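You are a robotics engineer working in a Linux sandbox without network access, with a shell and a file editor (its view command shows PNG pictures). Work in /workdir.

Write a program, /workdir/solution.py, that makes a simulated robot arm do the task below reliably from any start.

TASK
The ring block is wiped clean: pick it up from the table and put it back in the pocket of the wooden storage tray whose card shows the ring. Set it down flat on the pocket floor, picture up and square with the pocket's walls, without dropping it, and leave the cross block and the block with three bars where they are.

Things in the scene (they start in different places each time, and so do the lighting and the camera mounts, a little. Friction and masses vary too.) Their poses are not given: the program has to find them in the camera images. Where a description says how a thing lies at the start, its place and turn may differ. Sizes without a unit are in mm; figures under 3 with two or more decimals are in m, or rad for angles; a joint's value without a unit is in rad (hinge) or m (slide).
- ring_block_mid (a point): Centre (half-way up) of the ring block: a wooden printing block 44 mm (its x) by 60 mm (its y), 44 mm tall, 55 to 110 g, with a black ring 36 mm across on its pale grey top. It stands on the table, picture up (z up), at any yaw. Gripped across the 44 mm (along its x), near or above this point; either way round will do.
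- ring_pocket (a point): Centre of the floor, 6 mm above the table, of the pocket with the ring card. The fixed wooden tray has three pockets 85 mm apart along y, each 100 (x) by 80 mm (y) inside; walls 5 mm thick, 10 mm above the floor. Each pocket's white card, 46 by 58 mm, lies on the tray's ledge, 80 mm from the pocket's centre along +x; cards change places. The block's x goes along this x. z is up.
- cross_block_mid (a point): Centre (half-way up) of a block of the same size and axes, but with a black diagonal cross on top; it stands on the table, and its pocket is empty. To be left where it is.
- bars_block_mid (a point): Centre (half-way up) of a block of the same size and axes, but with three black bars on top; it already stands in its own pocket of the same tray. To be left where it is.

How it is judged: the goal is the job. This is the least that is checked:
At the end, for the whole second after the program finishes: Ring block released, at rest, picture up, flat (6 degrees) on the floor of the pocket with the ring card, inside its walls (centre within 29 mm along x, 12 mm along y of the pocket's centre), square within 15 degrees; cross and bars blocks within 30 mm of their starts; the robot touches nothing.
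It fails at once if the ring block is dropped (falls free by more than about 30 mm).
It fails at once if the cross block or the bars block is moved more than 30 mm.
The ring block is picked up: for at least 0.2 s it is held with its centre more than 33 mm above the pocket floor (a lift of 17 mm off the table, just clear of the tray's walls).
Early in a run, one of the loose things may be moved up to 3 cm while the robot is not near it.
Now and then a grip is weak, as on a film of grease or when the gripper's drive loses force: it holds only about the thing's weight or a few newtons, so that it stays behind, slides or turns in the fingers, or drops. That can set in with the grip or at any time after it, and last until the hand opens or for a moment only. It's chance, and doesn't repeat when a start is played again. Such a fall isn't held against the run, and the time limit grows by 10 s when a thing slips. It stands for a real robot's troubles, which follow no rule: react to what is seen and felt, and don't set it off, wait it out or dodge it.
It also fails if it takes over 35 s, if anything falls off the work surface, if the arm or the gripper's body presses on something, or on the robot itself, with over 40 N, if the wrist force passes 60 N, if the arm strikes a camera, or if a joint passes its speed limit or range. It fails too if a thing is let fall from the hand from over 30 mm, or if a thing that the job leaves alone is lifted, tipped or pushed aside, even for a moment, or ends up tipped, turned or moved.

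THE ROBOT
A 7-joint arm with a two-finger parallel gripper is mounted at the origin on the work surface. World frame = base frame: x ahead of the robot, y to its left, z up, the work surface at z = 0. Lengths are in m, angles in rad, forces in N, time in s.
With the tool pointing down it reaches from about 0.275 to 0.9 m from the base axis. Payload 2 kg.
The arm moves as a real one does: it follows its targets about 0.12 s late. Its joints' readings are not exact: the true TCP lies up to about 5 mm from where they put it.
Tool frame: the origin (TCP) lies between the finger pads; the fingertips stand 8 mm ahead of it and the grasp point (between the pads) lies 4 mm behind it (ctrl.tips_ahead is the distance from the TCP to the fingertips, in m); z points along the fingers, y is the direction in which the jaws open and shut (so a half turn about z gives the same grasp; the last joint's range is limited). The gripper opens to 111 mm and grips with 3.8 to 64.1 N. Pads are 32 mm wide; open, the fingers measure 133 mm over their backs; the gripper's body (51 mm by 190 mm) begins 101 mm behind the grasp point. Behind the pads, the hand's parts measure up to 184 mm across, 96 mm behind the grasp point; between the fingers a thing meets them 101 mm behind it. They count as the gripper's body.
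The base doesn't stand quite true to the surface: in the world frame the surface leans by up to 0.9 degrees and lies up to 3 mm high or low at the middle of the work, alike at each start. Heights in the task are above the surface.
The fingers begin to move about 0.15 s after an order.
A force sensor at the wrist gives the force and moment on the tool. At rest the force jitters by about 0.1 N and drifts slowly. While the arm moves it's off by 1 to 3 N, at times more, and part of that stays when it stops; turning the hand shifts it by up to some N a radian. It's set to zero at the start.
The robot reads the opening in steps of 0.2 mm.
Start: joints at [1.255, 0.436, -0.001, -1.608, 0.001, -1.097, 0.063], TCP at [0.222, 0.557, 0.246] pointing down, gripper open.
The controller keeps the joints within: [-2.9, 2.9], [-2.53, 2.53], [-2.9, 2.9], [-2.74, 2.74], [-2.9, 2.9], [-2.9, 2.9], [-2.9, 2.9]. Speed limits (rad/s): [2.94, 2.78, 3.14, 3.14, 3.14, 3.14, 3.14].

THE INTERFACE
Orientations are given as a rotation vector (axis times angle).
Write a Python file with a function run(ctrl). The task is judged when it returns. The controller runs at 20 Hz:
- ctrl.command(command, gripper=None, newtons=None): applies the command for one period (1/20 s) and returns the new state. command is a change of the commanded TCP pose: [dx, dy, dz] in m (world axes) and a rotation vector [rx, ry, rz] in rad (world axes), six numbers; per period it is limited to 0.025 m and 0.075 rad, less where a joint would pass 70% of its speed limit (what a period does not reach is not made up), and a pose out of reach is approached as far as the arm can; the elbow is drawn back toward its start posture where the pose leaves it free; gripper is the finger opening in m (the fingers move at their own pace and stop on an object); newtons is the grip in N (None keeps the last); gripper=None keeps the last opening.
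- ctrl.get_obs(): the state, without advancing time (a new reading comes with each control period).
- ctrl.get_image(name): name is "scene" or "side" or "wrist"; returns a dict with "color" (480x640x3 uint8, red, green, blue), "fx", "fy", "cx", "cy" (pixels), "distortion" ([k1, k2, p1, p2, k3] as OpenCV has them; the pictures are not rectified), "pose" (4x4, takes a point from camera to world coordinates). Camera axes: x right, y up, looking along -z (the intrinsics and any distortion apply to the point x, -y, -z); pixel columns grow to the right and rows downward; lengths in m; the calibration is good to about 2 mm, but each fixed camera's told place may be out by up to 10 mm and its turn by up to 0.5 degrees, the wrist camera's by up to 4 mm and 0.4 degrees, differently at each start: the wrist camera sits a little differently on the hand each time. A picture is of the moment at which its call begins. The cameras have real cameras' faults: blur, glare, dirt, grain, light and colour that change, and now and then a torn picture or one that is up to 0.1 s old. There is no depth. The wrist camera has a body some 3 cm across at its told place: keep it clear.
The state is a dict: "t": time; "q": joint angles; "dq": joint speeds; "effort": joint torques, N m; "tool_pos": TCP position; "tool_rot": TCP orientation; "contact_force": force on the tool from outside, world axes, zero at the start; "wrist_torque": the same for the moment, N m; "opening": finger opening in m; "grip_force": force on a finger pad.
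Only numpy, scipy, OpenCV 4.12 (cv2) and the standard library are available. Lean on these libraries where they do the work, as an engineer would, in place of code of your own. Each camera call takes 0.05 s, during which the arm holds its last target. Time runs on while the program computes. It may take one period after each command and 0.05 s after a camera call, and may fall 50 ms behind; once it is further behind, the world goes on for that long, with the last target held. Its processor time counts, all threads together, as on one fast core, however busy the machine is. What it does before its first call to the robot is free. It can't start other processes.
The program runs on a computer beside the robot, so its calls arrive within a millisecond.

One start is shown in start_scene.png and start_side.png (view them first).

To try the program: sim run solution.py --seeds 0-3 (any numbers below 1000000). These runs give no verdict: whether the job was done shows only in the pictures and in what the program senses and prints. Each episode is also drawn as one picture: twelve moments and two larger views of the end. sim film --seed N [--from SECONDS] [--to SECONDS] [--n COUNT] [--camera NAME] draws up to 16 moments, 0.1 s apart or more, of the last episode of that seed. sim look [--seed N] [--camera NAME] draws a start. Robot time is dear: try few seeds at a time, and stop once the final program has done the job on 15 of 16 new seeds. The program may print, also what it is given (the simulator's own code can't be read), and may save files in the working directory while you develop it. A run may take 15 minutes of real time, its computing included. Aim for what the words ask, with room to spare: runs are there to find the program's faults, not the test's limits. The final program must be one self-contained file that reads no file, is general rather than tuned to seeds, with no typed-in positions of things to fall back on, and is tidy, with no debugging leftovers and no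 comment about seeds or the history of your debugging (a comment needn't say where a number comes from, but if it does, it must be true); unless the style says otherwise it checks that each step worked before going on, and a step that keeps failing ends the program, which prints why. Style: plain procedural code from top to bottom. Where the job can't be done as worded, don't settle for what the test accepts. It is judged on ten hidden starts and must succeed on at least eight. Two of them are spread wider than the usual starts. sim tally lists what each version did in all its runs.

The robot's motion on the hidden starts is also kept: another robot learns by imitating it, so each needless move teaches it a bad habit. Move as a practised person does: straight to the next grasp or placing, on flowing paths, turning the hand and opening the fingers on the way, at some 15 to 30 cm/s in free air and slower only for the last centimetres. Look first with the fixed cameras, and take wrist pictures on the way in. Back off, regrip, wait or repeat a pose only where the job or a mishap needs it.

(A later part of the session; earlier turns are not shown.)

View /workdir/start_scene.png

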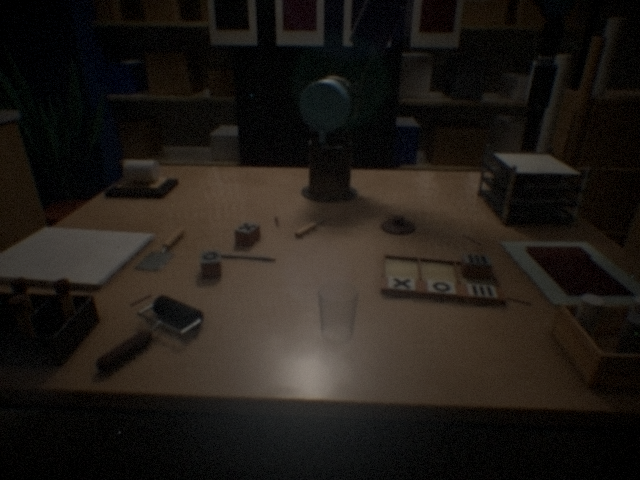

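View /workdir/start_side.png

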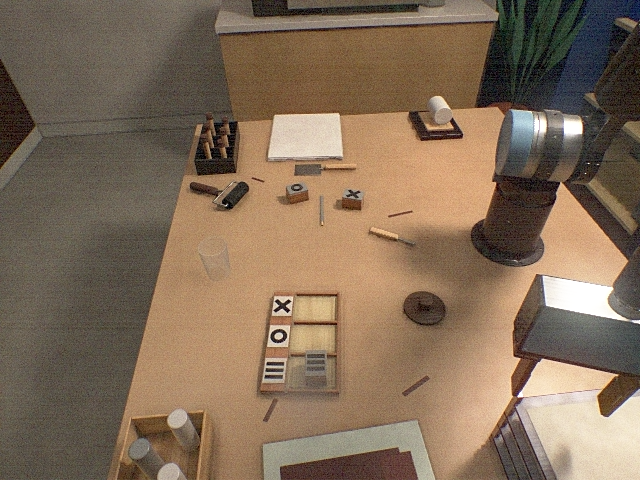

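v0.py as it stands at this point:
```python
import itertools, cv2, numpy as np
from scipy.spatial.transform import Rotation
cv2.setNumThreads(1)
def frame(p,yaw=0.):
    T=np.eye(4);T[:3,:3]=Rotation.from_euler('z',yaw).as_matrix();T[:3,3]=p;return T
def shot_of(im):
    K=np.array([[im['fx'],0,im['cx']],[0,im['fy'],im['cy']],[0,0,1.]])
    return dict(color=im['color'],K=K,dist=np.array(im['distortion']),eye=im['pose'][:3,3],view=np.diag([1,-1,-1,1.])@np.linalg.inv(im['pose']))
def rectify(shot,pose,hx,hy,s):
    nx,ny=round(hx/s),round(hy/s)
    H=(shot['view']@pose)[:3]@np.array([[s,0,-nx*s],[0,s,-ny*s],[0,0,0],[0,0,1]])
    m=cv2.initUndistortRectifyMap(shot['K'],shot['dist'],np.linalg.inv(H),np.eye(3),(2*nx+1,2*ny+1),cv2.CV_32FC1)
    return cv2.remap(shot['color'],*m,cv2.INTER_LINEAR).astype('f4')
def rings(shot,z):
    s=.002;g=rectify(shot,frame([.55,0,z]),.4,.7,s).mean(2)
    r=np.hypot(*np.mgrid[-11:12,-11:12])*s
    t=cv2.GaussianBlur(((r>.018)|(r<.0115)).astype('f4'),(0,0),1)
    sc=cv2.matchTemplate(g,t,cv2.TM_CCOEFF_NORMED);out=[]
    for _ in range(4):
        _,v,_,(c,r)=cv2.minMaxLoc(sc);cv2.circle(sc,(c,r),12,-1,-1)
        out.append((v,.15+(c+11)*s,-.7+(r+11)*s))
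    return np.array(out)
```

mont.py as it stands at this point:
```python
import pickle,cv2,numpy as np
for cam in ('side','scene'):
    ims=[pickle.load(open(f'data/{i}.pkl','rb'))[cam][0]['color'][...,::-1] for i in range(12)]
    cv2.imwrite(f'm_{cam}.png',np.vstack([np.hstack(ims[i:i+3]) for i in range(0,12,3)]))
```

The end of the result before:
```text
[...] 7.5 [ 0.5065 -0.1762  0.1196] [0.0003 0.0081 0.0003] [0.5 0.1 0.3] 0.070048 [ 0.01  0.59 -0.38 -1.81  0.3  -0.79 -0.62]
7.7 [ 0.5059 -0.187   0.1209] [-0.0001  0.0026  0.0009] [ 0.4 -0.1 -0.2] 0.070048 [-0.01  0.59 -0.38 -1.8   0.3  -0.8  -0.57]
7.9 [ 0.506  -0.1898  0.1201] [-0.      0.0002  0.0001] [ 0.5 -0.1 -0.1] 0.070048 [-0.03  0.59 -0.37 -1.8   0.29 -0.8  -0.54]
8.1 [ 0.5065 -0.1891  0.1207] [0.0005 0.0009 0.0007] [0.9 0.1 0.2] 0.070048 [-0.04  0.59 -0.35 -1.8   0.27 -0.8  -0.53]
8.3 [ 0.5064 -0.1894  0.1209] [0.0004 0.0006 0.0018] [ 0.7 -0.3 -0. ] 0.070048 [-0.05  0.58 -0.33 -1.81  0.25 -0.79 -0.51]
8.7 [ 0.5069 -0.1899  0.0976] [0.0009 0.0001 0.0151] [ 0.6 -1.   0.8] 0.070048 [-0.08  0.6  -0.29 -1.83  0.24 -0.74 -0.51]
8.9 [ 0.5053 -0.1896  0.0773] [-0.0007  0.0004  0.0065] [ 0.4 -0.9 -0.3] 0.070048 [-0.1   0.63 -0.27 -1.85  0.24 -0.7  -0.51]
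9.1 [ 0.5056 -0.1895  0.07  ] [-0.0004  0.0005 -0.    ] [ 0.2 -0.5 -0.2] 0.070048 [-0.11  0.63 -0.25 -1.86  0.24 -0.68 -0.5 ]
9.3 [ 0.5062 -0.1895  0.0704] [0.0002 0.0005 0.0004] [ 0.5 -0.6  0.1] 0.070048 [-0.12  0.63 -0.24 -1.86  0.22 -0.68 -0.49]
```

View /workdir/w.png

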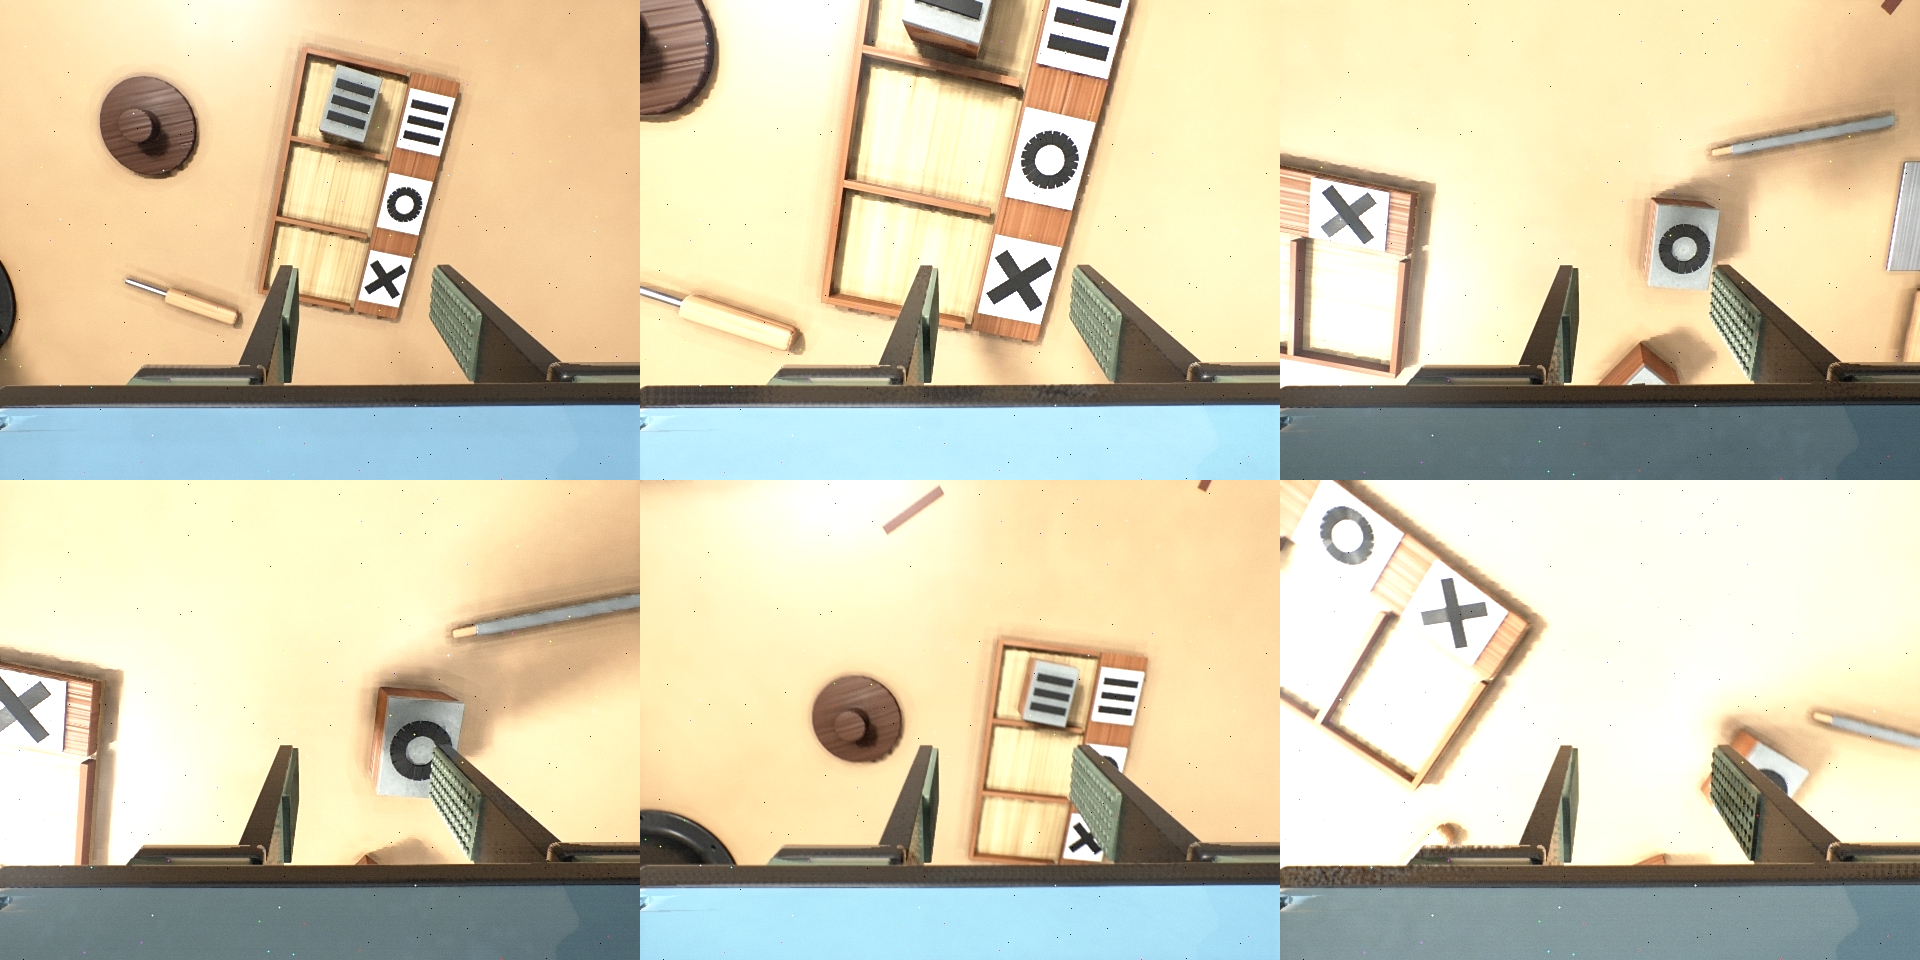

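```bash
cd /workdir; python3 -c "
from v0 import *;import pickle
np.set_printoptions(precision=4,suppress=True,linewidth=200)
L=[l for l in pickle.load(open('data/probe.pkl','rb')) if l[0]=='i']
S=[shot_of(l[2]) for l in L]
def ring(sh,p):
    best=(0,)
    for z in np.arange(-.015,.016,.001):
        s=.0005;g=rectify(sh,frame(np.array(p)+[0,0,z]),.07,.07,s).mean(2)
        r=np.hypot(*np.mgrid[-42:43,-42:43])*s
        t=cv2.GaussianBlur(((r>.018)|(r<.009)).astype('f4'),(0,0),1)
        _,v,_,(c,r)=cv2.minMaxLoc(cv2.matchTemplate(g,t,cv2.TM_CCOEFF_NORMED))
        if v>best[0]:best=(v,p[0]-.07+(c+42)*s,p[1]-.07+(r+42)*s,p[2]+z)
    print(np.array(best),sh['eye']);return best[1:]
a=ring(S[0],[.544,.11,.016]);b=ring(S[1],[.544,.11,.016]);c=ring(S[2],[.506,-.21,.044]);ring(S[3],[.506,-.21,.044])
A=rectify(S[0],frame(np.r_[a[:2],a[2]],-.2)@frame([-.05,0,0]),.1,.14,.00025);B=rectify(S[1],frame(b,-.2)@frame([-.05,0,0]),.1,.14,.00025);C=rectify(S[2],frame(c,1.57),.04,.14,.00025)
I=np.hstack([A[:,:-1],B[:,:-1],C]);I[::40,::4]=(0,0,255);I[::4,::40]=(0,0,255)
cv2.imwrite('t.png',I[...,::-1].astype('u1'))
"
```

View /workdir/t.png

```text
[0.9498 0.547  0.1085 0.029 ] [0.4634 0.1672 0.4295]
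[0.9422 0.5475 0.1085 0.029 ] [0.493  0.117  0.2799]
[ 0.9586  0.511  -0.2245  0.047 ] [ 0.5804 -0.1681  0.3099]
[ 0.7738  0.511  -0.2245  0.045 ] [ 0.5804 -0.1682  0.2598]
```

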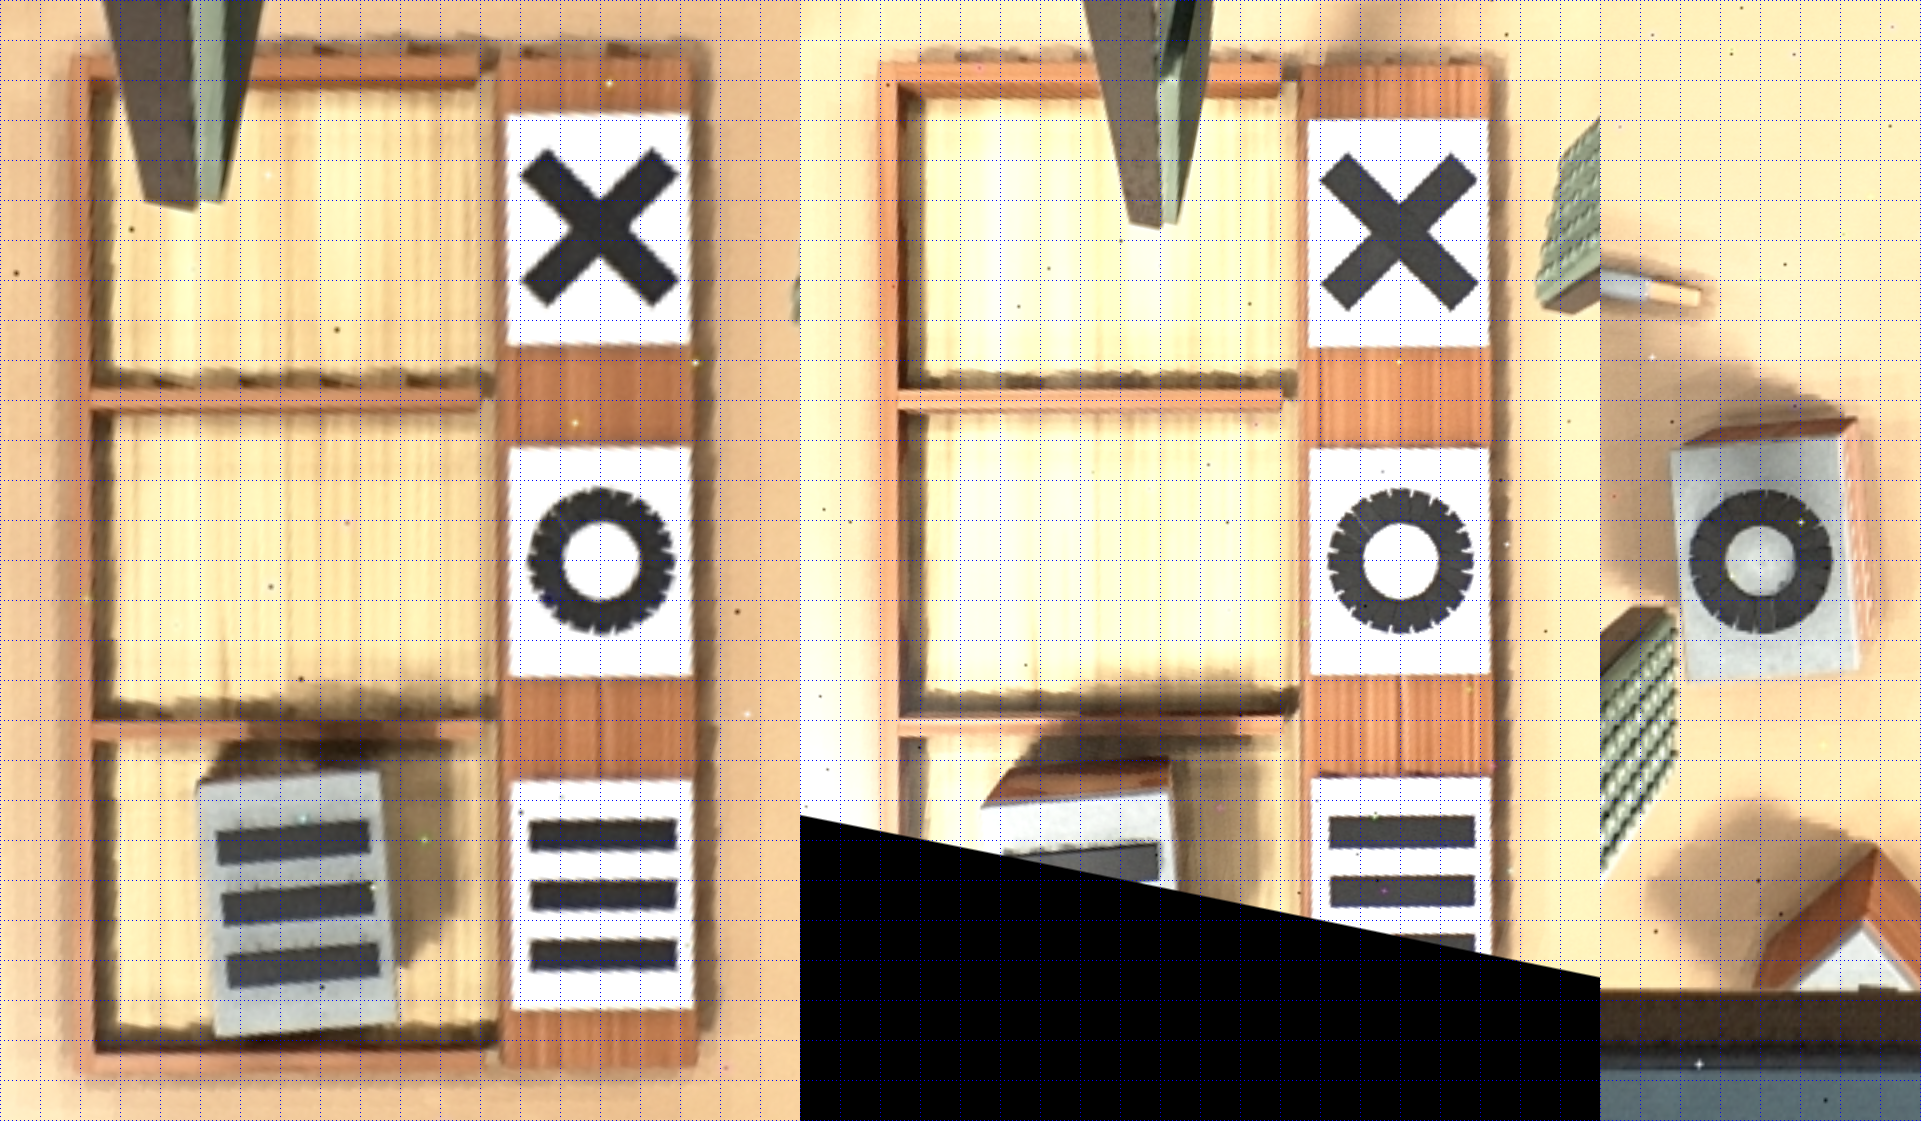

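```bash
cd /workdir; cat > solution.py <<'E'
"""Put the ring block into the tray pocket whose card shows the ring.

A fixed camera finds the tray and the block roughly; wrist pictures taken on the
way in refine both and show how the block sits in the hand.
Poses are 4x4 matrices. A block's pose is that of the middle of its top face, the
tray's that of the middle of its ring card. Units: m, rad, s, N.
"""
import itertools

import cv2
import numpy as np
from scipy.optimize import least_squares
from scipy.spatial.transform import Rotation

cv2.setNumThreads(1)

# The things
BLOCK_X, BLOCK_Y, BLOCK_Z = 0.044, 0.060, 0.044
CARD_X, CARD_Y, CARD_Z = 0.046, 0.058, 0.017
FLOOR_Z = 0.006
POCKET_PITCH = 0.085
CARD_TO_POCKET = 0.080
RING_RADII = (0.009, 0.018)
CARD_SCALE = 1.05  # size of a symbol on a card over its size on a block
STROKES = {  # centre y, direction, length, width
    "cross": [(0.0, turn, 0.0455, 0.009) for turn in (np.pi / 4, -np.pi / 4)],
    "bars": [(y, 0.0, 0.036, 0.0075) for y in (-0.015, 0.0, 0.015)],
}

# The hand
FINGER_THICKNESS, PAD_WIDTH = 0.011, 0.032
FINGER_ROOM = 0.014  # between an open finger and the block, where space allows
GRIP_DEPTH = 0.019  # of the TCP below the block's top
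GRIP_FORCE = 40.0
LAST_JOINT_RANGE = 2.6
HAND_ON_BLOCK = np.array([[0, 1, 0, 0], [1, 0, 0, 0], [0, 0, -1, -GRIP_DEPTH], [0, 0, 0, 1]])

# The motion
PERIOD = 0.05
COMMANDS_PER_PICTURE = 3
SPEED, BRAKING, ACCELERATION = 0.28, 0.6, 0.9
TURN_SPEED, TURN_BRAKING, TURN_ACCELERATION = 1.1, 3.0, 4.0
TOUCH_SPEED = 0.02
TOUCH_FORCE, BUMP_FORCE = 3.0, 12.0
CLEAR_HEIGHT = 0.07  # a lift that takes a block, or the fingers, over the other blocks
LOOK_HEIGHT = 0.16
ATTEMPTS = 4


# ---------------------------------------------------------------- geometry

def make_pose(position=(0, 0, 0), yaw=0.0, tilt=(0, 0)):
    pose = np.eye(4)
    pose[:3, :3] = cv2.Rodrigues(np.array([*tilt, yaw], float))[0]
    pose[:3, 3] = position
    return pose


def transform(pose, points):
    return np.asarray(points) @ pose[:3, :3].T + pose[:3, 3]


def yaw_of(pose):
    return np.arctan2(pose[1, 0], pose[0, 0])


def tilt_of(pose):
    return np.arccos(min(abs(pose[2, 2]), 1.0))


def wrap(angle, period=2 * np.pi):
    return (angle + period / 2) % period - period / 2


def turn_between(start, end):
    return Rotation.from_matrix(end[:3, :3] @ start[:3, :3].T).as_rotvec()


def flat_distance(first, second):
    return np.linalg.norm(first[:2, 3] - second[:2, 3])


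def median_pose(sightings):
    """Median of the latest sightings, which outvotes a stale or torn picture."""
    recent = sightings[-3:] if len(sightings) >= 3 else sightings[-1:]
    turn = np.median([turn_between(recent[-1], pose) for pose in recent], axis=0)
    result = make_pose(yaw=turn[2], tilt=turn[:2]) @ recent[-1]
    result[:3, 3] = np.median([pose[:3, 3] for pose in recent], axis=0)
    return result


def seat_of(tray):
    """The pose of the ring block standing in the middle of its pocket."""
    return tray["pose"] @ make_pose((-CARD_TO_POCKET, 0, FLOOR_Z + BLOCK_Z - CARD_Z))


# ---------------------------------------------------------------- models of the symbols

def grid(half_x, half_y, step):
    nx, ny = round(half_x / step), round(half_y / step)
    return np.meshgrid(np.arange(-nx, nx + 1) * step, np.arange(-ny, ny + 1) * step)


def in_rectangle(x, y, turn, length, width):
    along = x * np.cos(turn) + y * np.sin(turn)
    across = y * np.cos(turn) - x * np.sin(turn)
    return (abs(along) < length / 2) & (abs(across) < width / 2)


def symbol_picture(symbol, x, y, yaw=0.0):
    """Brightness of a symbol on the grid x, y: 0 on the ink, 1 beside it."""
    if symbol == "ring":
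        ink = (np.hypot(x, y) > RING_RADII[0]) & (np.hypot(x, y) < RING_RADII[1])
    else:
        ink = np.any([in_rectangle(x, y - centre, turn + yaw, length, width)
                      for centre, turn, length, width in STROKES[symbol]], axis=0)
    return cv2.GaussianBlur(np.float32(~ink), (0, 0), 0.8)


def rectangle_edges(length, width, count):
    """Points on the sides of a rectangle, and their outward normals."""
    half = np.array([length, width, 0]) / 2
    normals = np.repeat([[1, 0, 0], [-1, 0, 0], [0, 1, 0], [0, -1, 0]], count, axis=0)
    along = np.tile(np.linspace(-0.8, 0.8, count), 4)[:, None]
    return (normals + normals[:, [1, 0, 2]] * along) * half, normals


def symbol_edges(symbol):
    """Points on the edges of a symbol, and normals that point out of the ink."""
    if symbol == "ring":
        angle = np.linspace(0, 2 * np.pi, 31, endpoint=False)
        radial = np.column_stack([np.cos(angle), np.sin(angle), 0 * angle])
        return np.vstack([radial * radius for radius in RING_RADII]), np.vstack([-radial, radial])
    points, normals = [], []
    for centre, turn, length, width in STROKES[symbol]:
        side, outward = rectangle_edges(length, width, 12)
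        keep = (outward[:, 1] != 0) & (abs(side[:, 0]) > 0.8 * width)
        points.append(transform(make_pose((0, centre, 0), turn), side[keep]))
        normals.append(transform(make_pose(yaw=turn), outward[keep]))
    return np.vstack(points), np.vstack(normals)


# ---------------------------------------------------------------- pictures

def project(shot, points):
    seen = transform(shot["view"], points).reshape(-1, 3)
    pixels = cv2.projectPoints(seen, np.zeros(3), np.zeros(3), shot["matrix"], shot["distortion"])[0]
    return pixels.reshape(*np.shape(points)[:-1], 2)


def take_picture(ctrl, camera):
    """A picture with its camera model and a mask of what the hand does not hide."""
    state = ctrl.get_obs()
    image = ctrl.get_image(camera)
    pose = np.array(image["pose"])
    shot = {
        "color": image["color"],
        "matrix": np.array([[image["fx"], 0, image["cx"]], [0, image["fy"], image["cy"]], [0, 0, 1]]),
        "distortion": np.array(image["distortion"]),
        "view": np.diag([1, -1, -1, 1]) @ np.linalg.inv(pose),
        "eye": pose[:3, 3],
        "hand": hand_pose(state),
        "clear": np.ones(image["color"].shape[:2], np.uint8),
    }
    if camera == "wrist":
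        shot["color"] = cv2.medianBlur(shot["color"], 3)
        finger = state["opening"] / 2 + np.array([0, FINGER_THICKNESS + 0.003])
        boxes = [((-0.018, 0.018), side * finger, (-0.09, ctrl.tips_ahead)) for side in (1, -1)]
        boxes.append(((-0.02, 0.02), (-0.095, 0.095), (-0.105, -0.10)))
        for box in boxes:
            corners = project(shot, transform(shot["hand"], list(itertools.product(*box))))
            cv2.fillConvexPoly(shot["clear"], cv2.convexHull(np.int32(corners)), 0)
    return shot


def rectify(shot, pose, half_x, half_y, step):
    """The xy plane of a pose as seen from straight above; hidden parts come out plain."""
    nx, ny = round(half_x / step), round(half_y / step)
    to_plane = np.array([[step, 0, -nx * step], [0, step, -ny * step], [0, 0, 0], [0, 0, 1]])
    to_camera = (shot["view"] @ pose)[:3] @ to_plane
    maps = cv2.initUndistortRectifyMap(shot["matrix"], shot["distortion"], np.linalg.inv(to_camera),
                                       np.eye(3), (2 * nx + 1, 2 * ny + 1), cv2.CV_32FC1)
    plan = cv2.remap(shot["color"], *maps, cv2.INTER_LINEAR)
    clear = cv2.remap(shot["clear"], *maps, cv2.INTER_NEAREST)
    plan[clear == 0] = cv2.mean(plan, clear)[:3]
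    return np.float32(plan)


def grey(picture):
    return cv2.cvtColor(picture, cv2.COLOR_RGB2GRAY)


def along_ray(shot, point, height):
    """Where the line of sight through a point is at the given height."""
    ray = point - shot["eye"]
    return shot["eye"] + ray * (height - shot["eye"][2]) / ray[2]


def find_symbols(shot, symbol, centre, half_x, half_y):
    """Places of a ring or a cross in a level window about centre, best match first."""
    step, size = 0.002, 0.020
    plan = grey(rectify(shot, make_pose(centre), half_x + size, half_y + size, step))
    plan[::2, ::2] += 2  # keeps the correlation defined on plain areas
    yaws = [0.0] if symbol == "ring" else np.radians(np.arange(0, 90, 10))
    score = np.max([cv2.matchTemplate(plan, symbol_picture(symbol, *grid(size, size, step), yaw),
                                      cv2.TM_CCOEFF_NORMED) for yaw in yaws], axis=0)
    places = []
    while len(places) < 4:
        _, best, _, (column, row) = cv2.minMaxLoc(score)
        if best < 0.6:
            break
        places.append(centre + step * np.array([column - score.shape[1] // 2, row - score.shape[0] // 2, 0]))
        cv2.circle(score, (column, row), 15, -1, -1)
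    return places


def outline_yaw(shot, centre):
    """The yaw at which a block's outline best encloses the colour of its top."""
    step, half, band = 0.001, 0.045, 0.010
    plan = np.log(cv2.GaussianBlur(rectify(shot, make_pose(centre), half, half, step), (0, 0), 1) + 10)
    plan -= 0.75 * plan.mean(axis=2, keepdims=True)  # hue counts for more than shade
    x, y = grid(half, half, step)
    radius = np.hypot(x, y)
    unlike = np.linalg.norm(plan - np.median(plan[(radius > 0.020) & (radius < 0.023)], axis=0), axis=2)
    unlike = np.minimum(unlike, np.percentile(unlike[radius > 0.038], 30))
    near = (radius > 0.020) & (radius < half)
    x, y, unlike = x[near], y[near], unlike[near]
    yaws = np.radians(np.arange(-90, 90, 4))
    contrast = []
    for yaw in yaws:
        inside = in_rectangle(x, y, yaw, BLOCK_X, BLOCK_Y)
        around = in_rectangle(x, y, yaw, BLOCK_X + band, BLOCK_Y + band) & ~inside
        contrast.append(unlike[around].mean() - unlike[inside].mean())
    return yaws[np.argmax(contrast)]


def find_edges(shot, pose, points, normals, reach):
    """Pixel of the first clear colour step along each normal, and whether there is one."""
    offsets = np.linspace(-reach, reach, 17)
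    ends = project(shot, transform(pose, [points - reach * normals, points + reach * normals]))
    span = (ends[1] - ends[0]) / (len(offsets) - 1)
    pixels = np.float32(ends[0][:, None] + span[:, None] * np.arange(len(offsets))[:, None])
    profile = np.float32(cv2.remap(shot["color"], pixels, None, cv2.INTER_CUBIC))
    profile = cv2.GaussianBlur(profile, (5, 1), 1.0, borderType=cv2.BORDER_REPLICATE)
    slope = np.linalg.norm(np.diff(profile, axis=1), axis=2)
    before, here, after = slope[:, :-2], slope[:, 1:-1], slope[:, 2:]
    peak = (here > before) & (here >= after) & (here > np.maximum(0.4 * slope.max(axis=1)[:, None], 2.5))
    found = peak.any(axis=1) & cv2.remap(shot["clear"], pixels, None, cv2.INTER_NEAREST).all(axis=1)
    first = np.arange(len(points)), peak.argmax(axis=1)
    vertex = (after - before)[first] / np.maximum(2 * (2 * here - before - after)[first], 1e-6)
    return ends[0] + span * (first[1] + 1.5 + vertex)[:, None], found


def edge_misfit(change, to_camera, rays, points, normals, is_ink, stiffness):
    """Gaps in mm between model edges and seen edges, after a change of the pose.

    The change holds shift, tilt, yaw, and how far glare has moved the ink's edges and the others.
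    """
    to_model = np.linalg.inv(to_camera @ make_pose(change[:3], change[5], change[3:5]))
    eye, sight = to_model[:3, 3], rays @ to_model[:3, :3].T
    hits = eye - sight * eye[2] / sight[:, 2:]
    gaps = np.sum((hits - points) * normals, axis=1) - np.where(is_ink, change[6], change[7])
    return np.concatenate([1000 * gaps, stiffness * change[3:5], 300 * change[6:]])


def fit_edges(shot, pose, points, normals, is_ink, may_tilt):
    """Refine the pose of a flat pattern from its edges; None if the picture does not bear it out."""
    free = np.array([1, 1, 1, may_tilt, may_tilt, 1, 1, 1])
    for reach in (0.004, 0.0025):
        pixels, found = find_edges(shot, pose, points, normals, reach)
        if found.sum() < 40:
            return None
        rays = cv2.undistortPoints(pixels[found, None], shot["matrix"], shot["distortion"])[:, 0]
        seen = (shot["view"] @ pose, np.column_stack([rays, np.ones(len(rays))]),
                points[found], normals[found], is_ink[found], 1.0)
        fit = least_squares(lambda change: edge_misfit(change * free, *seen), np.zeros(8), loss="cauchy",
                            f_scale=200 * reach, x_scale=[1, 1, 5, 100, 100, 30, 1, 1], ftol=1e-3, max_nfev=10)
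        change = fit.x * free
        pose = pose @ make_pose(change[:3], change[5], change[3:5])
    close, ink = abs(fit.fun[:len(rays)]) < 0.8, is_ink[found]
    if close[ink].sum() < max(30, 0.75 * ink.sum()) or close[~ink].sum() < 0.2 * (~is_ink).sum():
        return None
    return pose


def fit_ring_block(shot, guess):
    ring, outline = symbol_edges("ring"), rectangle_edges(BLOCK_X, BLOCK_Y, 14)
    points, normals = np.vstack([ring[0], outline[0]]), np.vstack([ring[1], outline[1]])
    return fit_edges(shot, guess, points, normals, np.arange(len(points)) < len(ring[0]), may_tilt=True)


def fit_tray(shot, tray):
    """The tray's pose from the cards in a wrist picture, or None."""
    step, slack = 0.002, 0.036
    x, y = grid(CARD_X / 2 - step, 2 * POCKET_PITCH + CARD_Y / 2, step)
    template, points, normals = np.zeros(x.shape, np.float32), [], []
    for symbol, offset in tray["cards"].items():
        card = abs(y - offset) < CARD_Y / 2 - step
        picture = symbol_picture(symbol, x / CARD_SCALE, (y - offset) / CARD_SCALE)[card]
        template[card] = picture - picture.mean()
        edge, outward = symbol_edges(symbol)
        points.extend(edge * CARD_SCALE + (0, offset, 0))
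        normals.extend(outward)
    plan = grey(rectify(shot, tray["pose"], x.max() + slack, y.max() + slack, step))
    best = cv2.minMaxLoc(cv2.matchTemplate(plan, template, cv2.TM_CCORR))[3]
    guess = tray["pose"] @ make_pose((*(np.array(best) * step - slack), 0))
    pose = fit_edges(shot, guess, np.array(points), np.array(normals), np.ones(len(points), bool), may_tilt=False)
    if pose is None or abs(pose[2, 3] - CARD_Z) > 0.02 or abs(turn_between(guess, pose)[2]) > 0.07:
        return None
    return pose


def read_tray(shot, ring):
    """How well a ring at this place passes for the tray's ring card, and the tray it implies."""
    step, half = 0.002, 0.21
    plan = grey(rectify(shot, make_pose(ring), half, half, step))
    x, y = grid(0.021, 0.027, 0.003)
    yaws = np.radians(np.arange(-90, 90, 1.0))[:, None]
    match = {}
    for slot in (-2, -1, 1, 2):
        spots = ((x + 1j * (y + slot * POCKET_PITCH)).ravel() * np.exp(1j * yaws) + half * (1 + 1j)) / step
        patches = cv2.remap(plan, np.float32(spots.real), np.float32(spots.imag), cv2.INTER_LINEAR)
        patches[:, ::2] += 2  # keeps the correlation defined on plain areas
        for symbol in STROKES:
            template = symbol_picture(symbol, x / CARD_SCALE, y / CARD_SCALE).reshape(1, -1)
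            match[symbol, slot] = cv2.matchTemplate(patches, template, cv2.TM_CCOEFF_NORMED).ravel()
    layouts = [(cross - own, bars - own) for own, cross, bars in itertools.permutations(range(3))]
    scores = np.array([match["cross", cross] + match["bars", bars] for cross, bars in layouts]) / 2
    layout, turn = np.unravel_index(scores.argmax(), scores.shape)
    cards = dict(zip(("ring", "cross", "bars"), np.array([0, *layouts[layout]]) * POCKET_PITCH))

    # The cards look alike after a half turn; the pockets' walls show which way round the tray is.
    trays = [{"pose": make_pose(ring, yaws[turn, 0]), "cards": cards},
             {"pose": make_pose(ring, yaws[turn, 0] + np.pi), "cards": {s: -y for s, y in cards.items()}}]
    return scores.max(), max(trays, key=lambda tray: wall_contrast(shot, tray))


def wall_contrast(shot, tray):
    """How strongly lines show where the walls beside the tray's pockets should be."""
    contrast = []
    for wall in min(tray["cards"].values()) + (np.arange(4) - 0.5) * POCKET_PITCH:
        strip = rectify(shot, tray["pose"] @ make_pose((-CARD_TO_POCKET, wall, 0)), 0.044, 0.012, 0.002)
        contrast.append(abs(np.diff(np.median(grey(strip), axis=1), n=2)).sum())
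    return np.median(contrast)


def find_blocks(shot, symbol, tray, centre, half_x, half_y):
    """Rough poses of what looks like a block with this symbol, leaving out the tray's card."""
    card = transform(tray["pose"], (0, tray["cards"][symbol], 0))
    for place in find_symbols(shot, symbol, centre, half_x, half_y):
        if np.linalg.norm(along_ray(shot, place, card[2]) - card) > 0.025:
            yield make_pose(place, outline_yaw(shot, place))


def survey(ctrl, tray=None):
    """The tray and the ring block, anywhere in reach, from the fixed cameras; None for what is not seen."""
    for camera in ("side", "side", "scene") * 2:
        shot = take_picture(ctrl, camera)
        readings = [read_tray(shot, ring) for ring in find_symbols(shot, "ring", (0.55, 0, CARD_Z), 0.36, 0.66)]
        score, seen = max(readings, key=lambda reading: reading[0], default=(0, None))
        if score > 0.6:
            tray = seen
        if tray is not None:
            for block in find_blocks(shot, "ring", tray, (0.55, 0, BLOCK_Z), 0.36, 0.66):
                return tray, block
    return tray, None


def sight_ring_block(shot, tray, near, radius):
    """The ring block's pose from a wrist picture, searched around the pose near, or None."""
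    for guess in find_blocks(shot, "ring", tray, near[:3, 3], radius, radius):
        pose = fit_ring_block(shot, guess)
        if pose is not None and -0.02 < pose[2, 3] - BLOCK_Z < 0.04:
            return pose if pose[:3, 0] @ near[:3, 0] > 0 else pose @ make_pose(yaw=np.pi)
    return None


def finger_room(shot, tray, block):
    """Room to leave beside the block so that a finger clears the cross block; None if that is not seen."""
    cross = next(find_blocks(shot, "cross", tray, block[:3, 3], 0.11, 0.11), None)
    if cross is None:
        return None
    x, y = grid(BLOCK_X / 2, BLOCK_Y / 2, 0.002)
    top = transform(np.linalg.inv(block) @ cross, np.column_stack([x.ravel(), y.ravel(), np.zeros(x.size)]))
    gap = abs(top[abs(top[:, 1]) < PAD_WIDTH / 2 + 0.006, 0]).min(initial=np.inf) - BLOCK_X / 2
    return np.clip((gap - FINGER_THICKNESS) / 2, 0.004, FINGER_ROOM)


# ---------------------------------------------------------------- motion

def hand_pose(state):
    return make_pose(state["tool_pos"], state["tool_rot"][2], state["tool_rot"][:2])


def limited(vector, size):
    return vector * min(1.0, size / max(np.linalg.norm(vector), 1e-9))


def closing_rate(error, top_speed, braking):
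    """The velocity that closes an error with even braking and a soft finish."""
    size, ease = np.linalg.norm(error), 0.1 * braking
    return error / max(size, 1e-9) * min(top_speed, np.sqrt(2 * braking * size + ease ** 2) - ease)


def steer(ctrl, arm, goal, above=0.0, pace=1.0, sink_speed=SPEED, looking=False):
    """One smooth step toward a point above the goal; pace scales the level motion and the turn.

    While looking, it returns a wrist picture every few steps, and the steps are
    longer by the time that the pictures take.
    """
    interval = PERIOD * (1 + looking / COMMANDS_PER_PICTURE)
    error = goal[:3, 3] + (0, 0, above) - arm["target"][:3, 3]
    velocity = np.append(closing_rate(error[:2], SPEED * pace, BRAKING),
                         max(closing_rate(error[2], SPEED, BRAKING), -sink_speed))
    spin = closing_rate(turn_between(arm["target"], goal), TURN_SPEED * pace, TURN_BRAKING)
    arm["velocity"] += limited(limited(velocity, SPEED) - arm["velocity"], ACCELERATION * interval)
    arm["spin"] += limited(spin - arm["spin"], TURN_ACCELERATION * interval)
    send(ctrl, arm, arm["velocity"] * interval, arm["spin"] * interval)
    arm["steps"] += 1
    return take_picture(ctrl, "wrist") if looking and arm["steps"] % COMMANDS_PER_PICTURE == 0 else None


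def send(ctrl, arm, shift=(0, 0, 0), turn=(0, 0, 0)):
    arm["target"][:3, 3] += shift
    arm["target"][:3, :3] = Rotation.from_rotvec(turn).as_matrix() @ arm["target"][:3, :3]
    arm["state"] = ctrl.command(np.array([*shift, *turn], float), gripper=arm["opening"], newtons=GRIP_FORCE)
    arm["loads"].append(arm["state"]["contact_force"][2])


def halt(ctrl, arm):
    """Stop at the present height, taking back the descent that the arm has yet to follow."""
    arm["velocity"][:] = arm["spin"][:] = 0
    send(ctrl, arm, (0, 0, np.clip(arm["state"]["tool_pos"][2] - arm["target"][2, 3], 0, 0.02)))


def upward_push(arm):
    """Upward force on the tool, over what the drifting sensor read shortly before."""
    return arm["loads"][-1] - np.median(arm["loads"][-12:])


def misalignment(pose, goal):
    """How far the fingers are from being straight over their places at the goal."""
    return flat_distance(pose, goal) + 0.05 * np.linalg.norm(turn_between(pose, goal))


def easier_way_round(arm, block):
    """The block's pose or its half turn: the one that the hand turns less for, within its range."""
    hand = hand_pose(arm["state"])
    swing = wrap(np.arctan2(block[1, 3], block[0, 3]) - np.arctan2(hand[1, 3], hand[0, 3]))
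    options = [block, block @ make_pose(yaw=np.pi)]
    turns = np.array([wrap(yaw_of(option @ HAND_ON_BLOCK) - yaw_of(hand)) for option in options])
    out_of_range = abs(arm["state"]["q"][6] + swing - turns) > LAST_JOINT_RANGE
    return options[np.argmin(abs(turns) + 10 * out_of_range)]


# ---------------------------------------------------------------- the steps of the job
# Each step returns None when it has worked, and otherwise what went wrong.

def reach_for_block(ctrl, arm, tray, block):
    """Sweep down onto the ring block, correcting the aim from wrist pictures."""
    sightings, rooms = [], []
    arm["opening"] = BLOCK_X + 2 * FINGER_ROOM
    start = arm["target"].copy()
    span = max(flat_distance(start, block), 0.2)
    deadline = arm["state"]["t"] + span / SPEED + 4
    while arm["state"]["t"] < deadline:
        goal = easier_way_round(arm, block) @ HAND_ON_BLOCK
        hand = hand_pose(arm["state"])
        height = hand[2, 3] - goal[2, 3]
        if height < 0.005 and misalignment(hand, goal) < 0.004:
            return None
        if upward_push(arm) > BUMP_FORCE:
            halt(ctrl, arm)
            return None if height < 0.012 else "the fingers met something on the way down"

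        above = np.interp(misalignment(arm["target"], goal), [0.004, 0.008, 0.04, 0.12, span],
                          [0, 0.04, CLEAR_HEIGHT, 0.12, max(start[2, 3] - goal[2, 3], 0.12)])
        if len(sightings) < 2 or abs(arm["state"]["opening"] - arm["opening"]) > 0.004:
            above = max(above, 0.05)
        shot = steer(ctrl, arm, goal, above, sink_speed=np.interp(height, [0.03, 0.08], [0.09, 0.2]),
                     looking=flat_distance(hand, goal) < 0.2 and height > 0.025)
        seen = sight_ring_block(shot, tray, block, 0.07) if shot else None
        if seen is None:
            continue
        sightings.append(seen)
        block = median_pose(sightings)
        if tilt_of(block) < 0.12:
            block = make_pose(block[:3, 3], yaw_of(block))
        room = finger_room(shot, tray, seen) if height > 0.05 else None
        if room is not None:
            rooms.append(room)
            arm["opening"] = BLOCK_X + 2 * np.median(rooms[-3:])
    return "the hand did not get to the ring block" if sightings else "the wrist camera did not find the ring block"


def grip_block(ctrl, arm):
    """Close the fingers as the hand settles, and check that they stop on the block."""
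    arm["opening"] = 0.0
    arm["velocity"][:] = arm["spin"][:] = 0
    for _ in range(30):
        before = arm["state"]["opening"]
        send(ctrl, arm)
        opening = arm["state"]["opening"]
        if opening < BLOCK_X - 0.006:
            break
        if opening < BLOCK_X + 0.004 and abs(opening - before) < 0.0005:
            return None
    return "the fingers did not close on the block's width"


def carry_to_pocket(ctrl, arm, tray):
    """Lift the block, carry it over in one arc and lower it until the pocket's floor is felt."""
    start = arm["target"].copy()
    half_turn = np.linalg.inv(seat_of(tray)) @ easier_way_round(arm, seat_of(tray))
    in_hand = np.linalg.inv(HAND_ON_BLOCK)
    holds = []
    deadline = arm["state"]["t"] + flat_distance(start, seat_of(tray)) / SPEED + 6
    while arm["state"]["t"] < deadline:
        if arm["state"]["opening"] < BLOCK_X - 0.006:
            return "the block slipped out of the fingers"
        goal = seat_of(tray) @ half_turn @ np.linalg.inv(in_hand)
        hand = hand_pose(arm["state"])
        height = hand[2, 3] - goal[2, 3]
        landing = height < 0.006 and misalignment(hand, goal) < 0.006
        if arm["velocity"][2] <= 0 and upward_push(arm) > (TOUCH_FORCE if landing else BUMP_FORCE):
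            halt(ctrl, arm)
            return None if landing else "the block came down on something above the pocket's floor"

        above = np.interp(misalignment(arm["target"], goal), [0.004, 0.014, 0.05], [-0.012, 0.045, CLEAR_HEIGHT])
        if not tray["sightings"]:
            above = CLEAR_HEIGHT
        leaving = flat_distance(arm["target"], start) < 0.02 and arm["velocity"][2] >= 0
        pace = np.interp(arm["target"][2, 3] - start[2, 3], [0.015, 0.05], [0, 1]) if leaving else 1.0
        sink_speed = np.interp(arm["target"][2, 3] - goal[2, 3], [0.005, 0.02, 0.05], [TOUCH_SPEED, 0.09, 0.18])
        shot = steer(ctrl, arm, goal, above, pace, sink_speed, looking=not landing)
        if not shot:
            continue
        held = fit_ring_block(shot, shot["hand"] @ (holds[-1] if holds else in_hand))
        if held is not None:
            holds.append(np.linalg.inv(shot["hand"]) @ held)
            in_hand = median_pose(holds)
            if tilt_of(in_hand) < 0.07:
                in_hand[:3, :3] = HAND_ON_BLOCK[:3, :3].T
        seen = fit_tray(shot, tray) if flat_distance(hand, goal) < 0.25 and height > 0.025 else None
        if seen is not None:
            tray["sightings"].append(seen)
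            tray["pose"] = median_pose(tray["sightings"])
    return "the block did not get to the pocket's floor"


def let_go(ctrl, arm):
    arm["opening"] = BLOCK_X + 2 * FINGER_ROOM
    for _ in range(30):
        send(ctrl, arm)
        if arm["state"]["opening"] > BLOCK_X + 0.006:
            return None
    return "the fingers did not open"


def rise_and_check(ctrl, arm, tray):
    """Draw the hand up off the block, and see on the way that it stands properly in its pocket."""
    start, seat, sightings = arm["target"].copy(), seat_of(tray), []
    for _ in range(30):
        shot = steer(ctrl, arm, start, CLEAR_HEIGHT, looking=True)
        seen = sight_ring_block(shot, tray, seat, 0.05) if shot else None
        if seen is not None:
            sightings.append(seen)
        if len(sightings) >= 3 and arm["target"][2, 3] > start[2, 3] + CLEAR_HEIGHT - 0.002:
            break
    if not sightings:
        return "the block was not seen in its pocket"
    offset = np.linalg.inv(seat) @ median_pose(sightings)
    skew = wrap(yaw_of(offset), np.pi)
    print(f"Block off the pocket's centre by {1000 * offset[0, 3]:.1f}, {1000 * offset[1, 3]:.1f} mm, "
          f"skew {np.degrees(skew):.1f} deg, tilt {np.degrees(tilt_of(offset)):.1f} deg.")
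    if abs(offset[0, 3]) > 0.025 or abs(offset[1, 3]) > 0.011 or abs(skew) > 0.15 or tilt_of(offset) > 0.1:
        return "the block does not stand flat and square in its pocket"
    return None


def find_block_again(ctrl, arm, tray):
    """After a mishap, open and raise the hand and look for the block: below it, then everywhere."""
    arm["opening"] = max(arm["state"]["opening"], BLOCK_X + 2 * FINGER_ROOM)
    start = arm["target"].copy()
    below = make_pose((*start[:2, 3], BLOCK_Z + FLOOR_Z))
    for _ in range(21):
        shot = steer(ctrl, arm, start, LOOK_HEIGHT - start[2, 3], looking=True)
        block = sight_ring_block(shot, tray, below, 0.2) if shot else None
        if block is not None:
            return block
    return survey(ctrl, tray)[1]


def run(ctrl):
    tray, block = survey(ctrl)
    if block is None:
        print(f"Stopped: the fixed cameras do not show the {'tray' if tray is None else 'ring block'}.")
        return
    tray["sightings"] = []
    state = ctrl.get_obs()
    arm = {"state": state, "target": hand_pose(state), "opening": state["opening"],
           "velocity": np.zeros(3), "spin": np.zeros(3), "loads": [0.0], "steps": 0}
    for _ in range(ATTEMPTS):
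        trouble = (reach_for_block(ctrl, arm, tray, block)
                   or grip_block(ctrl, arm)
                   or carry_to_pocket(ctrl, arm, tray)
                   or let_go(ctrl, arm)
                   or rise_and_check(ctrl, arm, tray))
        if trouble is None:
            print("Done: the ring block stands in its pocket.")
            return
        print(f"At {arm['state']['t']:.1f} s {trouble}.")
        block = find_block_again(ctrl, arm, tray)
        if block is None:
            print("Stopped: no camera shows the ring block picture up.")
            return
    print(f"Stopped after {ATTEMPTS} attempts: {trouble}.")
E
cat > off.py <<'E'
import pickle,time,sys,glob
from solution import *
np.set_printoptions(precision=4,suppress=True,linewidth=200)
class C:
    tips_ahead=.008
    def __init__(s,d):s.d=d;s.n=0
    def get_obs(s):return s.d['obs']
    def get_image(s,n):s.n+=1;return s.d[n][0]
def ps(p):return 'None' if p is None else '[%6.1f %6.1f %5.1f y%6.1f t%4.1f]'%(*p[:3,3]*1e3,np.degrees(yaw_of(p)),np.degrees(tilt_of(p)))
def box(sh,im,p,a,b,c=(0,255,0)):
    cv2.polylines(im,[np.int32(16*project(sh,transform(p,[(a/2,b/2,0),(a/2,-b/2,0),(-a/2,-b/2,0),(-a/2,b/2,0)])))],True,c,1,cv2.LINE_AA,4)
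if __name__=='__main__':
  o=[]
  for i in range(11,-1,-1):
    c=C(pickle.load(open(f'data/{i}.pkl','rb')));t=time.time();tr,b=survey(c);t=time.time()-t
    sh=take_picture(c,'side')
    print(i,c.n,round(t,3),ps(tr['pose']),ps(b),[round(float(read_tray(sh,r)[0]),2) for r in find_symbols(sh,'ring',(.55,0,CARD_Z),.36,.66)],finger_room(sh,tr,b))
    o.append(np.vstack([rectify(sh,b,.04,.04,.0005),rectify(sh,tr['pose']@make_pose((-.06,0,0)),.08,.05,.001)]))
  cv2.imwrite('t.png',np.hstack(o)[...,::-1].astype('u1'))
  for l in pickle.load(open('data/probe.pkl','rb')):
    if l[0]!='o':
        t=time.time();sh=take_picture(C({'obs':l[1],'wrist':[l[2]]}),'wrist');a=fit_tray(sh,tr);t1=time.time();s=sight_ring_block(sh,tr,b,.07)
        print(l[0],round(l[1]['t'],2),ps(sh['hand']),ps(a),ps(s),round(t1-t,3),round(time.time()-t1,3))
  im=sh['color'].copy();im[sh['clear']==0,0]=255;cv2.imwrite('w.png',im[...,::-1])
E
OMP_NUM_THREADS=1 python3 off.py
```

View /workdir/t.png

View /workdir/w.png

```text
11 2 0.059 [ 626.0  108.0  17.0 y -11.0 t 0.0] [ 384.0 -370.0  44.0 y -54.0 t 0.0] [0.89, 0.18] 0.004
10 4 0.121 [ 672.0  -74.0  17.0 y   2.0 t 0.0] [ 386.0 -258.0  44.0 y   6.0 t 0.0] [0.39, 0.59, 0.56] None
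9 4 0.111 [ 692.0   60.0  17.0 y   7.0 t 0.0] [ 564.0 -150.0  44.0 y  82.0 t 0.0] [0.47, 0.34, 0.49] 0.014
8 2 0.052 [ 668.0  128.0  17.0 y   2.0 t 0.0] [ 606.0 -304.0  44.0 y -74.0 t 0.0] [0.95, 0.27, 0.62] 0.014
7 2 0.047 [ 688.0  300.0  17.0 y  -6.0 t 0.0] [ 572.0 -294.0  44.0 y  50.0 t 0.0] [0.23, 0.93, 0.63] 0.014
6 2 0.047 [ 550.0  190.0  17.0 y  -7.0 t 0.0] [ 382.0 -210.0  44.0 y  10.0 t 0.0] [0.92, 0.27, 0.63] None
5 2 0.039 [ 590.0  194.0  17.0 y  -5.0 t 0.0] [ 678.0 -236.0  44.0 y  22.0 t 0.0] [0.94, 0.26] 0.014
4 2 0.041 [ 760.0  140.0  17.0 y  -9.0 t 0.0] [ 592.0 -228.0  44.0 y   6.0 t 0.0] [0.84, 0.21] 0.009041313412533314
3 2 0.048 [ 666.0  206.0  17.0 y   2.0 t 0.0] [ 404.0 -366.0  44.0 y -30.0 t 0.0] [0.88, 0.24, 0.57] None
2 2 0.039 [ 584.0  202.0  17.0 y -10.0 t 0.0] [ 538.0 -134.0  44.0 y -54.0 t 0.0] [0.81, 0.24] None
1 2 0.048 [ 530.0  148.0  17.0 y  10.0 t 0.0] [ 532.0 -176.0  44.0 y -38.0 t 0.0] [0.92, 0.27] 0.014
0 2 0.042 [ 542.0  118.0  17.0 y -11.0 t 0.0] [ 506.0 -190.0  44.0 y  82.0 t 0.0] [0.92, 0.29] 0.014
m 0.25 [ 222.5  555.8 245.4 y  68.5 t 0.1] None None 0.005 0.001
m 0.5 [ 230.6  542.0 245.7 y  69.1 t 0.0] None None 0.004 0.001
m 0.75 [ 246.5  514.7 246.0 y  70.4 t 0.1] None None 0.003 0.001
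m 1.0 [ 268.5  475.7 245.6 y  72.3 t 0.1] None None 0.009 0.001
m 1.25 [ 296.0  427.1 245.1 y  74.6 t 0.1] None None 0.009 0.001
m 1.5 [ 327.0  372.0 244.7 y  77.2 t 0.1] None None 0.008 0.001
m 1.75 [ 359.7  314.0 244.1 y  79.9 t 0.2] [ 548.2  102.8   6.4 y -11.7 t 0.0] None 0.013 0.001
m 2.0 [ 392.0  256.5 243.4 y  82.6 t 0.2] [ 549.6  104.8   8.8 y -11.7 t 0.0] None 0.013 0.001
m 2.25 [ 421.1  202.8 243.2 y  85.0 t 0.2] [ 546.9  107.0  11.6 y -11.7 t 0.0] None 0.013 0.001
m 2.5 [ 447.1  157.3 242.5 y  87.0 t 0.2] [ 548.7  107.7  20.7 y -11.8 t 0.0] None 0.014 0.001
m 2.75 [ 466.7  121.9 241.9 y  88.5 t 0.2] [ 548.8  107.6  20.9 y -11.8 t 0.0] None 0.012 0.001
m 3.0 [ 479.2   99.4 241.4 y  89.5 t 0.1] [ 549.0  107.5  20.9 y -11.8 t 0.0] None 0.013 0.001
i 3.55 [ 484.6   93.2 240.5 y  90.1 t 0.1] [ 549.0  107.5  21.1 y -11.8 t 0.0] None 0.012 0.001
m 3.8 [ 485.3   91.7 238.4 y  90.1 t 0.2] [ 549.0  107.5  20.9 y -11.8 t 0.0] None 0.012 0.001
m 4.05 [ 491.0   82.8 212.2 y  90.1 t 0.2] [ 549.1  107.7  20.8 y -11.8 t 0.0] None 0.011 0.001
m 4.3 [ 499.5   68.2 168.4 y  90.1 t 0.2] [ 549.2  108.0  20.7 y -11.8 t 0.0] None 0.012 0.001
m 4.55 [ 507.7   53.0 123.6 y  90.0 t 0.0] [ 549.4  108.3  20.7 y -11.8 t 0.0] None 0.011 0.001
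m 4.8 [ 512.9   43.4  95.0 y  89.9 t 0.1] [ 549.3  108.5  21.3 y -11.7 t 0.0] None 0.01 0.001
i 5.25 [ 514.3   43.0  90.9 y  90.0 t 0.1] [ 549.3  108.6  21.5 y -11.7 t 0.0] None 0.011 0.001
m 5.5 [ 514.3   41.7  90.8 y  89.5 t 0.1] [ 549.3  108.5  21.4 y -11.7 t 0.0] None 0.011 0.001
m 5.75 [ 513.2   30.8  92.1 y  85.2 t 0.1] [ 549.1  108.5  22.0 y -11.7 t 0.0] None 0.012 0.001
m 6.0 [ 513.3   10.1  95.7 y  77.1 t 0.2] [ 549.0  108.1  21.1 y -11.7 t 0.0] None 0.012 0.001
m 6.25 [ 512.3  -18.7  99.5 y  65.9 t 0.2] [ 548.8  108.0  20.5 y -11.7 t 0.0] None 0.012 0.001
m 6.5 [ 511.1  -53.0 103.9 y  52.6 t 0.2] [ 548.3  108.2  20.2 y -11.5 t 0.0] None 0.013 0.001
m 6.75 [ 509.8  -89.3 108.6 y  38.5 t 0.2] [ 548.1  108.6  20.1 y -11.1 t 0.0] None 0.013 0.001
m 7.0 [ 508.5 -124.1 113.0 y  25.1 t 0.2] [ 547.8  107.5  22.3 y -11.9 t 0.0] None 0.014 0.001
m 7.25 [ 507.4 -154.1 116.8 y  13.6 t 0.2] [ 548.0  107.7  22.4 y -11.8 t 0.0] None 0.013 0.001
m 7.5 [ 506.5 -176.2 119.6 y   5.2 t 0.1] None [ 509.9 -225.3  43.2 y  85.1 t 2.4] 0.004 0.015
m 7.75 [ 505.7 -188.6 120.9 y   0.6 t 0.1] None [ 510.1 -225.0  44.3 y  85.3 t 2.2] 0.004 0.017
i 8.2 [ 506.4 -189.3 120.9 y   0.0 t 0.1] None [ 509.9 -225.1  43.4 y  85.2 t 2.3] 0.004 0.017
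m 8.45 [ 506.9 -189.9 118.5 y   0.0 t 0.2] None [ 510.2 -224.9  44.2 y  85.4 t 2.3] 0.004 0.016
m 8.7 [ 506.9 -189.9  97.6 y  -0.0 t 0.2] None [ 509.9 -225.3  38.6 y  86.3 t 0.6] 0.004 0.015
m 8.95 [ 505.7 -189.9  74.2 y  -0.0 t 0.0] None None 0.004 0.001
i 9.4 [ 506.4 -189.4  70.8 y   0.0 t 0.1] None None 0.003 0.001
```

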